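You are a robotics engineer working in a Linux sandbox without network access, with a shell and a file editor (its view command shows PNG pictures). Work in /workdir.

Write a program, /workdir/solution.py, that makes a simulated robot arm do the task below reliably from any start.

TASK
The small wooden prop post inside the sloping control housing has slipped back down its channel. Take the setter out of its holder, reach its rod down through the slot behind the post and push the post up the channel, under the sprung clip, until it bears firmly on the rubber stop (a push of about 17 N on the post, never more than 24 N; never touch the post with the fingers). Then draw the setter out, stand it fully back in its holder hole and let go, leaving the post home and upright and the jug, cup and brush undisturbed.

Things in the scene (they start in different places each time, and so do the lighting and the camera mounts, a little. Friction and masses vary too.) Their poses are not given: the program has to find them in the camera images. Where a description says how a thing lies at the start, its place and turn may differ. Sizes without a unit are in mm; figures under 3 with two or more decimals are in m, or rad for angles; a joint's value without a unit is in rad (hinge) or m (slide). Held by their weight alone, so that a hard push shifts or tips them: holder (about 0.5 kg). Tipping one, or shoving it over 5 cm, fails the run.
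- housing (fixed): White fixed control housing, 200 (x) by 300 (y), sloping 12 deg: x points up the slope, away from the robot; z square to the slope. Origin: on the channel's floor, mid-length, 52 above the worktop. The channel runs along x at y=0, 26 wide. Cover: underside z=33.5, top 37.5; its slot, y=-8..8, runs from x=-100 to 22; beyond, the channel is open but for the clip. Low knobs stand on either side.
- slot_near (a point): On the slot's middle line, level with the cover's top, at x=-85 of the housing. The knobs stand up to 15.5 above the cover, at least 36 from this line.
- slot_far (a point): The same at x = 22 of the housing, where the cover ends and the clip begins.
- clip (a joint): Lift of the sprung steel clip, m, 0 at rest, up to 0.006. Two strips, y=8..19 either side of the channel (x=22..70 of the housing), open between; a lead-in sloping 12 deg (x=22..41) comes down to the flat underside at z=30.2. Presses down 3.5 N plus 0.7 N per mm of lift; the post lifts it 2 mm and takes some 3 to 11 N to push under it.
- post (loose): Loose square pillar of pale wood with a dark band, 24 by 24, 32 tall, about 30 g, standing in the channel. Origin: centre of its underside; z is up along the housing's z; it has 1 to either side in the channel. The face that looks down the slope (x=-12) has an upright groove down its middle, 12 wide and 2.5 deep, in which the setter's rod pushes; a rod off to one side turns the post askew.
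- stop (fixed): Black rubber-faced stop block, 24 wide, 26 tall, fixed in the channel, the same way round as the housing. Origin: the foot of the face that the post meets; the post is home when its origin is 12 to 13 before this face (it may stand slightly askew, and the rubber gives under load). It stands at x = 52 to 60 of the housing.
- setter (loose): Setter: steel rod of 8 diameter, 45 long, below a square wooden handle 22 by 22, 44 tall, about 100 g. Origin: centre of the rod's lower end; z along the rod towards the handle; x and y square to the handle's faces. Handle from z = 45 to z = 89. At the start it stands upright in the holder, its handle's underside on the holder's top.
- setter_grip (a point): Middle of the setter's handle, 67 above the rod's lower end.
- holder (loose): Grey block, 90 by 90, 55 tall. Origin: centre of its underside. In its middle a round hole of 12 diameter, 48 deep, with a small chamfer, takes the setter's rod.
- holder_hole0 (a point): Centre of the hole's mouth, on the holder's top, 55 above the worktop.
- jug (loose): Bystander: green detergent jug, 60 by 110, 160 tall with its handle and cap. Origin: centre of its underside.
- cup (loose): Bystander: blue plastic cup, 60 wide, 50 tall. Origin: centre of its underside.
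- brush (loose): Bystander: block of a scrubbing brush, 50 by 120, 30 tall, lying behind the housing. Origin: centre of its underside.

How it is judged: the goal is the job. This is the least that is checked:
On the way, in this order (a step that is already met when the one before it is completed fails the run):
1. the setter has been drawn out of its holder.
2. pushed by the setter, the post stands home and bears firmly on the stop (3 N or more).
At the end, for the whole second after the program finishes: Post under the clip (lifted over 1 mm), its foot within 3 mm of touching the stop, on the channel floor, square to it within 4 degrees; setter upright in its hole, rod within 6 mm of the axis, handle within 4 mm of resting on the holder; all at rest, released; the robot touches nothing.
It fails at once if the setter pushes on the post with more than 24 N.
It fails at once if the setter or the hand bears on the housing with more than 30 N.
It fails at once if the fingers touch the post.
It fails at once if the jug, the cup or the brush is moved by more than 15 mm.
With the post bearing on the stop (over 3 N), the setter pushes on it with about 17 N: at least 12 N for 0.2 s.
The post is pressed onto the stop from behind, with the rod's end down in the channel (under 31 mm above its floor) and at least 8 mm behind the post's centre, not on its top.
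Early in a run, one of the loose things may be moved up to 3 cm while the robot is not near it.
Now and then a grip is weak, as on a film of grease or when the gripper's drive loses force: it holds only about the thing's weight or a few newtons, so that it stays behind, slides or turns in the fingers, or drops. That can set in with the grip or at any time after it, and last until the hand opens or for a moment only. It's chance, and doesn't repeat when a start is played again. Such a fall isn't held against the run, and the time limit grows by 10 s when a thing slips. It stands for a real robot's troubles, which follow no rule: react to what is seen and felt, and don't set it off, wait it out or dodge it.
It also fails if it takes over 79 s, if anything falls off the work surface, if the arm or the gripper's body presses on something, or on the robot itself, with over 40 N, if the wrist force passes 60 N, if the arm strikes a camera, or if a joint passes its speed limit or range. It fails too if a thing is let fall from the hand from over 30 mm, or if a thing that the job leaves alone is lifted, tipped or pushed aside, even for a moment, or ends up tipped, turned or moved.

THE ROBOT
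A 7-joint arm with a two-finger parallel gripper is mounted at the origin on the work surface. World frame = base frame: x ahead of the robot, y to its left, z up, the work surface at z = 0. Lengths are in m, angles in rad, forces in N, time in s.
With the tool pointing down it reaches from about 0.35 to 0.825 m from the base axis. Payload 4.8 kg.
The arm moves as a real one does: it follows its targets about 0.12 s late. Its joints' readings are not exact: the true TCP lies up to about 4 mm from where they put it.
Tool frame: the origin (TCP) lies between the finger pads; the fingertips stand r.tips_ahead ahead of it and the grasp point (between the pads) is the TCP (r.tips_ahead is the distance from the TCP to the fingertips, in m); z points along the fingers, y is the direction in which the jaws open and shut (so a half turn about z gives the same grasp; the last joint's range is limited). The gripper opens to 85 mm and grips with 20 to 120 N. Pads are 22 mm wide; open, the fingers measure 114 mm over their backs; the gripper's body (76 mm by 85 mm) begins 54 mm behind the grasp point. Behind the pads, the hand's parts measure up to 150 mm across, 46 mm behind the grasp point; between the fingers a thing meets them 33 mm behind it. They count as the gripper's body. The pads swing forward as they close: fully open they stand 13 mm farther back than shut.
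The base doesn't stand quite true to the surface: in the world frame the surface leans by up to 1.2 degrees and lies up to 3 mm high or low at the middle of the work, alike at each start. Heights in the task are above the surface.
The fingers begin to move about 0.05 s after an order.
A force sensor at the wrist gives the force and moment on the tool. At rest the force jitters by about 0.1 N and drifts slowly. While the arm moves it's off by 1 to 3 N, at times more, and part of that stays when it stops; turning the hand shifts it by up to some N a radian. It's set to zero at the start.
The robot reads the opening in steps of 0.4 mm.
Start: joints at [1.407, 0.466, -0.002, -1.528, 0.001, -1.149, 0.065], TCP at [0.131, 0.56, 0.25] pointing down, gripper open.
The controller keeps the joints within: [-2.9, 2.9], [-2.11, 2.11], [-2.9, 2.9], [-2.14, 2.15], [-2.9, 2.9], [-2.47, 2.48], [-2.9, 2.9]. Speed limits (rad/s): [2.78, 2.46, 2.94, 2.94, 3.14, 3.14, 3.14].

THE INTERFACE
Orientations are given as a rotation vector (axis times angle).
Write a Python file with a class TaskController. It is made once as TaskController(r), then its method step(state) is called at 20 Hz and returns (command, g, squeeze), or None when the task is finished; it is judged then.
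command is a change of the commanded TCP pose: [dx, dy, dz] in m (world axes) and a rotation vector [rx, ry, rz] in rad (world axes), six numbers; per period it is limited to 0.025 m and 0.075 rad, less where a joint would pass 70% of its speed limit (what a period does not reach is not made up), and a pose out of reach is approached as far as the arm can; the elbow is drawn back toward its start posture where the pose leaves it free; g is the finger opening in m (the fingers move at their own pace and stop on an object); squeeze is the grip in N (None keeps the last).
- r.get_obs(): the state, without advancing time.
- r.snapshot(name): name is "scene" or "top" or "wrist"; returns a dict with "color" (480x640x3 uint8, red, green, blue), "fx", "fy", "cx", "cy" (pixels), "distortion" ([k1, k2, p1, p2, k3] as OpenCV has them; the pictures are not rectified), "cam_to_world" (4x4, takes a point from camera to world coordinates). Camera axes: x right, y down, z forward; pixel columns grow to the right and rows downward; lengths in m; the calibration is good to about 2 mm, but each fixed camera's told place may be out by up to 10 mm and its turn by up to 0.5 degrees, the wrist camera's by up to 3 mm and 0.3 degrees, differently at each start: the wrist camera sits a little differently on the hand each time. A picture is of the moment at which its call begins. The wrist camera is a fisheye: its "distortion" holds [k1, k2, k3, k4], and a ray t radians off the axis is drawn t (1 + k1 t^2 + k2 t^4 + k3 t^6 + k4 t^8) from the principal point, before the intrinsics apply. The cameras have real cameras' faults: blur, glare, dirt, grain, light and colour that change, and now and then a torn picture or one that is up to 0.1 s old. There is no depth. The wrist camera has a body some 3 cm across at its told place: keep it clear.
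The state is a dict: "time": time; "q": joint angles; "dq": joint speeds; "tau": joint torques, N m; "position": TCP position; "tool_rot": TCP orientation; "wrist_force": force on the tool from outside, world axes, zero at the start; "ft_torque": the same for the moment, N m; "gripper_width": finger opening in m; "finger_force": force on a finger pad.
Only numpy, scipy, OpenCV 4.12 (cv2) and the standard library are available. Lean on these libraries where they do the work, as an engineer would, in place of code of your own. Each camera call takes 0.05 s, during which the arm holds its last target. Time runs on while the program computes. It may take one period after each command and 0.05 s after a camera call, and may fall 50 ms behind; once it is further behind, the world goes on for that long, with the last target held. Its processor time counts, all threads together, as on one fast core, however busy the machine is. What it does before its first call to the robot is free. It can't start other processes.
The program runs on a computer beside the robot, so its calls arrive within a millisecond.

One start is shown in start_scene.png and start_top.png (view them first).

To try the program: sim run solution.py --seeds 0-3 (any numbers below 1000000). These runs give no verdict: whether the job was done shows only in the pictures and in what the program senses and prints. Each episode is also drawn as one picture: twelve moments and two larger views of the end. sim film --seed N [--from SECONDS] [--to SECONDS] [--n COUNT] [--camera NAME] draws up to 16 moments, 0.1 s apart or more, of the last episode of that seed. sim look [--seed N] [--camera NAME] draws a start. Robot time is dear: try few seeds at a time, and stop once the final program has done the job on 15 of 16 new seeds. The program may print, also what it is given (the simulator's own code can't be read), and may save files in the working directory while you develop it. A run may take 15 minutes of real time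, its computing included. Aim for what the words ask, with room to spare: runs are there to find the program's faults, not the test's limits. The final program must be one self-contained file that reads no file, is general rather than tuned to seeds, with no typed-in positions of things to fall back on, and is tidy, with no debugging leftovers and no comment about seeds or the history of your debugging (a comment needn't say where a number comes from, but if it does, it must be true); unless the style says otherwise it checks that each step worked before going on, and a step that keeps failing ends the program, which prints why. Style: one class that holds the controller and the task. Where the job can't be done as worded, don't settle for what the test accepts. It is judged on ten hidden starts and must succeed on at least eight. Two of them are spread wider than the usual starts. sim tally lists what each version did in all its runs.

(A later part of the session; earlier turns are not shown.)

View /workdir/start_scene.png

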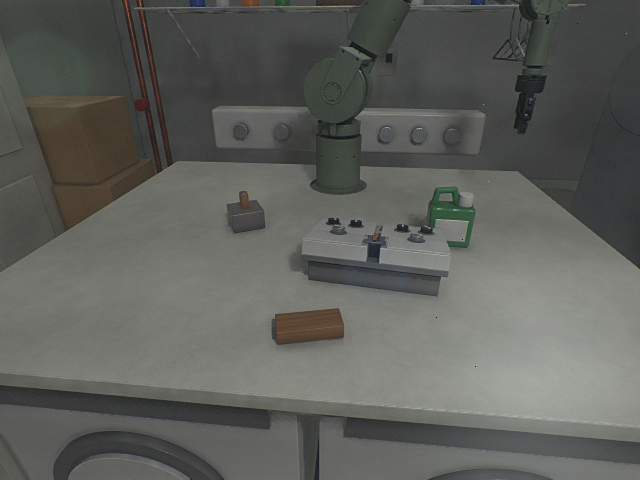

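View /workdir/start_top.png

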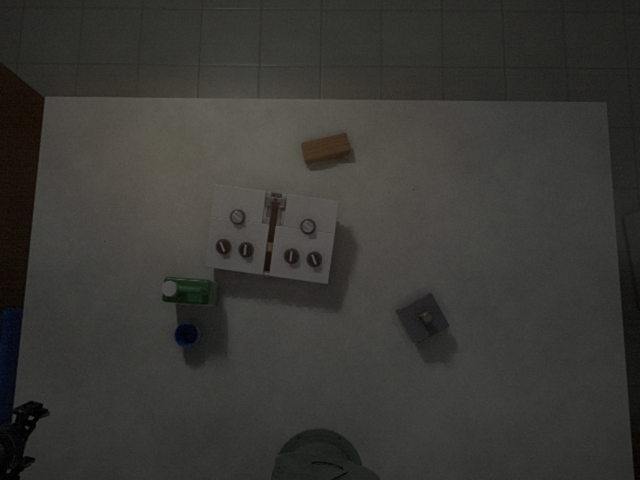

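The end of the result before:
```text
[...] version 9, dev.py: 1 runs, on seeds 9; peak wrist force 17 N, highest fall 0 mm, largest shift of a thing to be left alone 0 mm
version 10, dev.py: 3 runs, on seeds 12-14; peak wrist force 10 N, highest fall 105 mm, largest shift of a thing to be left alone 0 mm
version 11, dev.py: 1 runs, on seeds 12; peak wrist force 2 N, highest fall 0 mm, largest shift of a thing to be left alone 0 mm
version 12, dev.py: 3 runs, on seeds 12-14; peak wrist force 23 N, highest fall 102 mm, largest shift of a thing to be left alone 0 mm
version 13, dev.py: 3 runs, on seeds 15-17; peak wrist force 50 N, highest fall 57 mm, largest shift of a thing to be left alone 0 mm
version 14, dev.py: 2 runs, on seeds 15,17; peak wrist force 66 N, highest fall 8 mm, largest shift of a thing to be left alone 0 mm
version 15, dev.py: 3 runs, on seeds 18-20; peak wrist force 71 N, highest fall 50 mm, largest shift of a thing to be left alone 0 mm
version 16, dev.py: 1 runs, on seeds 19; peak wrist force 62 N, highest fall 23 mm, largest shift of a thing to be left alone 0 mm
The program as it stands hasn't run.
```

```bash
cd /workdir && sed -n 735,750p solution.py; sed -n 958,1020p solution.py; cat t13.py t15.py t12.py; ls -lt d | head -20
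```

```text
        points = np.vstack([edges[:, :3], edges[:, :3] + MM * edges[:, 3:6], edges[:, :3] + MM * edges[:, 6:]])
        at, ahead, beside = self.project(view, self.apply(T, points)).reshape(3, -1, 2)
        along = (ahead - at) / np.linalg.norm(ahead - at, axis=1, keepdims=True)
        normal = along[:, ::-1] * [1, -1]
        normal *= np.sign(np.sum(normal * (beside - at), axis=1, keepdims=True))
        steps = np.arange(-reach - 1, reach + 1.01, 0.25)
        grid = at[:, None] + steps[:, None] * normal[:, None]
        profile = np.mean([cv2.remap(image, (grid + k * along[:, None]).astype(np.float32), None, cv2.INTER_CUBIC,
                                     borderMode=cv2.BORDER_REPLICATE) for k in (-1, 0, 1)], axis=0)
        rise, steps = cv2.blur(profile[:, 6:] - profile[:, :-6], (3, 1)), steps[3:-3]
        rise = np.sqrt(np.mean(rise ** 2, axis=2)) if rise.ndim == 3 else np.maximum(rise, -0.45 * rise)
        peak = np.argmax(rise * np.exp(-0.5 * (steps / (1.2 * reach)) ** 2), axis=1).clip(1, len(steps) - 2)
        left, top, right = (rise[np.arange(len(edges)), peak + k] for k in (-1, 0, 1))
        offset = steps[peak] + 0.25 * np.clip((right - left) / np.maximum(4 * top - 2 * (left + right), 1e-6), -2, 2)
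        return (top > min_step) & (abs(offset) < reach), at + offset[:, None] * normal, normal

            is_brush = x > HOUSING_HALF[0] and abs(y) < HOUSING_HALF[1] + 0.03
            in_reach = 0.3 < np.hypot(*path[hit, :2]) < 0.82
            if 400 * MM ** 2 < area < 3500 * MM ** 2 and in_reach and not is_post and not is_brush:
                found.append((np.percentile(wood[labels == k], 75) - 0.5 * np.linalg.norm((path[hit] - near)[:2]), path[hit]))
        return max(found, key=lambda patch: patch[0])[1] if found else None

    def fit_fallen_setter(self, views, near):
        """The pose, with its x upward, of a setter whose handle lies near a point, from two views of it.

        It lies flat, except on the housing, where it may be propped up by the slot or a knob.
        """
        spots = [self.spot_handle(view, near, 0.06) for view in views]
        self.require(all(spot is not None for spot in spots), "the fallen setter isn't where it was seen")
        cases = [(0, np.mean(spots, axis=0), [0, 3 * MM, 4 * MM, 0.1, 0, 0])]
        support = self.holder.copy()
        if self.over_housing(near) and near[2] > FLOOR_HEIGHT:
            a, b = (view.T[:3, 3] for view in views)
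            s, t = np.linalg.lstsq(np.c_[spots[0] - a, b - spots[1]], b - a, rcond=None)[0]
            crossing = (a + s * (spots[0] - a) + b + t * (spots[1] - b)) / 2
            cases += [(rise, crossing, [3 * MM] * 3 + [0.1, 0.15, 0.1]) for rise in np.radians([-20, 20, 45, 68])]
            support = self.housing.copy()
        fits = []
        for rise, middle, sigma in cases:
            support[:3, 3] = middle
            poses = [support @ self.pose(rotvec=yaw * EZ) @ self.pose(rotvec=(rise - np.pi / 2) * EY)
                     @ self.pose(-GRIP_HEIGHT * EZ) for yaw in np.radians(np.arange(0, 360, 6))]
            scores = np.mean([self.match_wood(view, poses) for view in views], axis=0)
            best = np.argmax(scores)
            for k in (best, best - len(poses) // 2):  # colour alone hardly tells the two ends apart
                setter, share = self.fit_setter(views, poses[k], sigma)
                rod = np.mean([self.rod_contrast(view, setter) for view in views])
                fits.append((share + scores[k] + min(2 * rod, 0.3) - 0.05 * (rise != 0), scores[k], setter))
        _, colour, setter = max(fits, key=lambda fit: fit[0])
        self.require(colour > 0.6, "the wrist camera can't make out how the setter lies")
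        return setter
from t3 import *
c=C(); ims=[]
for f,ts in (('77613992',(12.6,15.3,25.1)),('77614005',(27.4,)),('77613993',(21.8,31.5,57.3))):
    l,sn=pickle.load(open(f'd/run_{f}.pkl','rb'))
    for t in ts:
        s=min(sn,key=lambda s:abs(s['t']-t)); v=mk(c,s); c.held=s['held']; c.lose_setter=lambda x:print(x)
        c.measure_grip(v); ims+=show(c,6,40,f+str(t)); print(f,t,d(FLIP@c.held),[x['gripper_width'] for x in l if x['time']>=t-.1][0])
        if t==15.3: ims.append(cv2.cvtColor(cv2.resize(np.clip(v.wood[215:295,275:355]*300+80,0,255).astype(np.uint8),None,fx=6,fy=6),cv2.COLOR_GRAY2RGB))
save('m.png',tile(ims,4))
l,sn=pickle.load(open(f'd/run_77613992.pkl','rb')); save('m2.png',tile([gain(mk(c,s).color) for s in sn[7:11]],2))
from t3 import *
c=C(); R=[]
_f=C.fit_setter
def fs(c,*a,**k):
    o=_f(c,*a,**k); c.sh.append(round(float(o[1]),2)); return o
C.fit_setter=fs
for f in sorted(glob.glob('d/run_[6789]*')):
    l,sn=pickle.load(open(f,'rb'))
    for s in sn:
        if s['held'] is None: continue
        v=mk(c,s); c.held=s['held']; c.sh=[]; t=time.time(); m=c.measure_grip(v)*1e3; R.append((m,max(c.sh[1:8])-c.sh[0],time.time()-t))
        if m>2.3 or R[-1][1]>.1: print(f,round(s['t'],1),round(m,1),*d(FLIP@c.held),c.sh)
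print(len(R),np.median(R,0))
from t3 import *
c=C(); ims=[]
_f=C.fit_setter
def fs(c,*a,**k):
    o=_f(c,*a,**k); c.sh.append((round(o[1],2),round(np.mean([c.rod_contrast(v,o[0]) for v in a[0]]),3))); return o
C.fit_setter=fs
for f in sys.argv[1:]:
    l,sn=pickle.load(open(f'd/run_{f}.pkl','rb')); k=[i for i,s in enumerate(sn) if s['lost'] is not None]
    s=sn[k[0]]; c.housing,c.holder,c.post=s['H'],s['K'],s['post']; c.told_mount=np.linalg.inv(s['tool'])@s['T']
    for j in range(0,min(len(k)-2,12),3):
        v=mk(c,sn[k[j]]); h=c.spot_handle(v,sn[k[j]]['lost'],.28); c.sh=[]
        if j==0: ims.append(gain(v.color[:,80:560]))
        V=[mk(c,sn[i]) for i in k[1+j:3+j]]; t=time.time(); S=c.fit_fallen_setter(V,h); print(c.apply(S,.067*EZ),S[:3,2],np.array(c.sh).ravel(),time.time()-t,end=' ')
        c.fit_setter(V,S,[MM/9]*3+[.001]*3); 
        if j==0: ims+=show(c,5,48)
        try: t=time.time(); g,w=c.plan_grasp(S); print(d(FLIP@np.linalg.inv(g)@S),w,time.time()-t)
        except RuntimeError as e: print(e,time.time()-t)
save('m.png',tile(ims,3))
total 1103160
-rw-r--r-- 1 agent agent 27946174 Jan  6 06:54 run_84082912.pkl
-rw-r--r-- 1 agent agent 50828065 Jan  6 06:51 run_81649249.pkl
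-rw-r--r-- 1 agent agent 64144917 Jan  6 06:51 run_81649288.pkl
-rw-r--r-- 1 agent agent 39560625 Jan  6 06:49 run_80621698.pkl
-rw-r--r-- 1 agent agent 48063015 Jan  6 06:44 run_77614005.pkl
-rw-r--r-- 1 agent agent 31510263 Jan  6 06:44 run_77613993.pkl
-rw-r--r-- 1 agent agent 64307986 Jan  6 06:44 run_77613992.pkl
-rw-r--r-- 1 agent agent 53600829 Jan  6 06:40 run_74877888.pkl
-rw-r--r-- 1 agent agent 50842717 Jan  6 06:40 run_74877071.pkl
-rw-r--r-- 1 agent agent 66942771 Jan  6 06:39 run_74878580.pkl
-rw-r--r-- 1 agent agent 22320990 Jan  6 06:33 run_72012038.pkl
-rw-r--r-- 1 agent agent 66963325 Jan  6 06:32 run_70365058.pkl
-rw-r--r-- 1 agent agent 66985532 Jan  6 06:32 run_70365162.pkl
-rw-r--r-- 1 agent agent 28150826 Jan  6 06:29 run_68890742.pkl
-rw-r--r-- 1 agent agent 28231896 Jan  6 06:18 run_62351196.pkl
-rw-r--r-- 1 agent agent 28217839 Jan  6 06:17 run_61962125.pkl
-rw-r--r-- 1 agent agent 28207118 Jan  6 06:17 run_61618224.pkl
-rw-r--r-- 1 agent agent 28217732 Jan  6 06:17 run_61617576.pkl
-rw-r--r-- 1 agent agent 28194944 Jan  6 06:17 run_61618233.pkl
```

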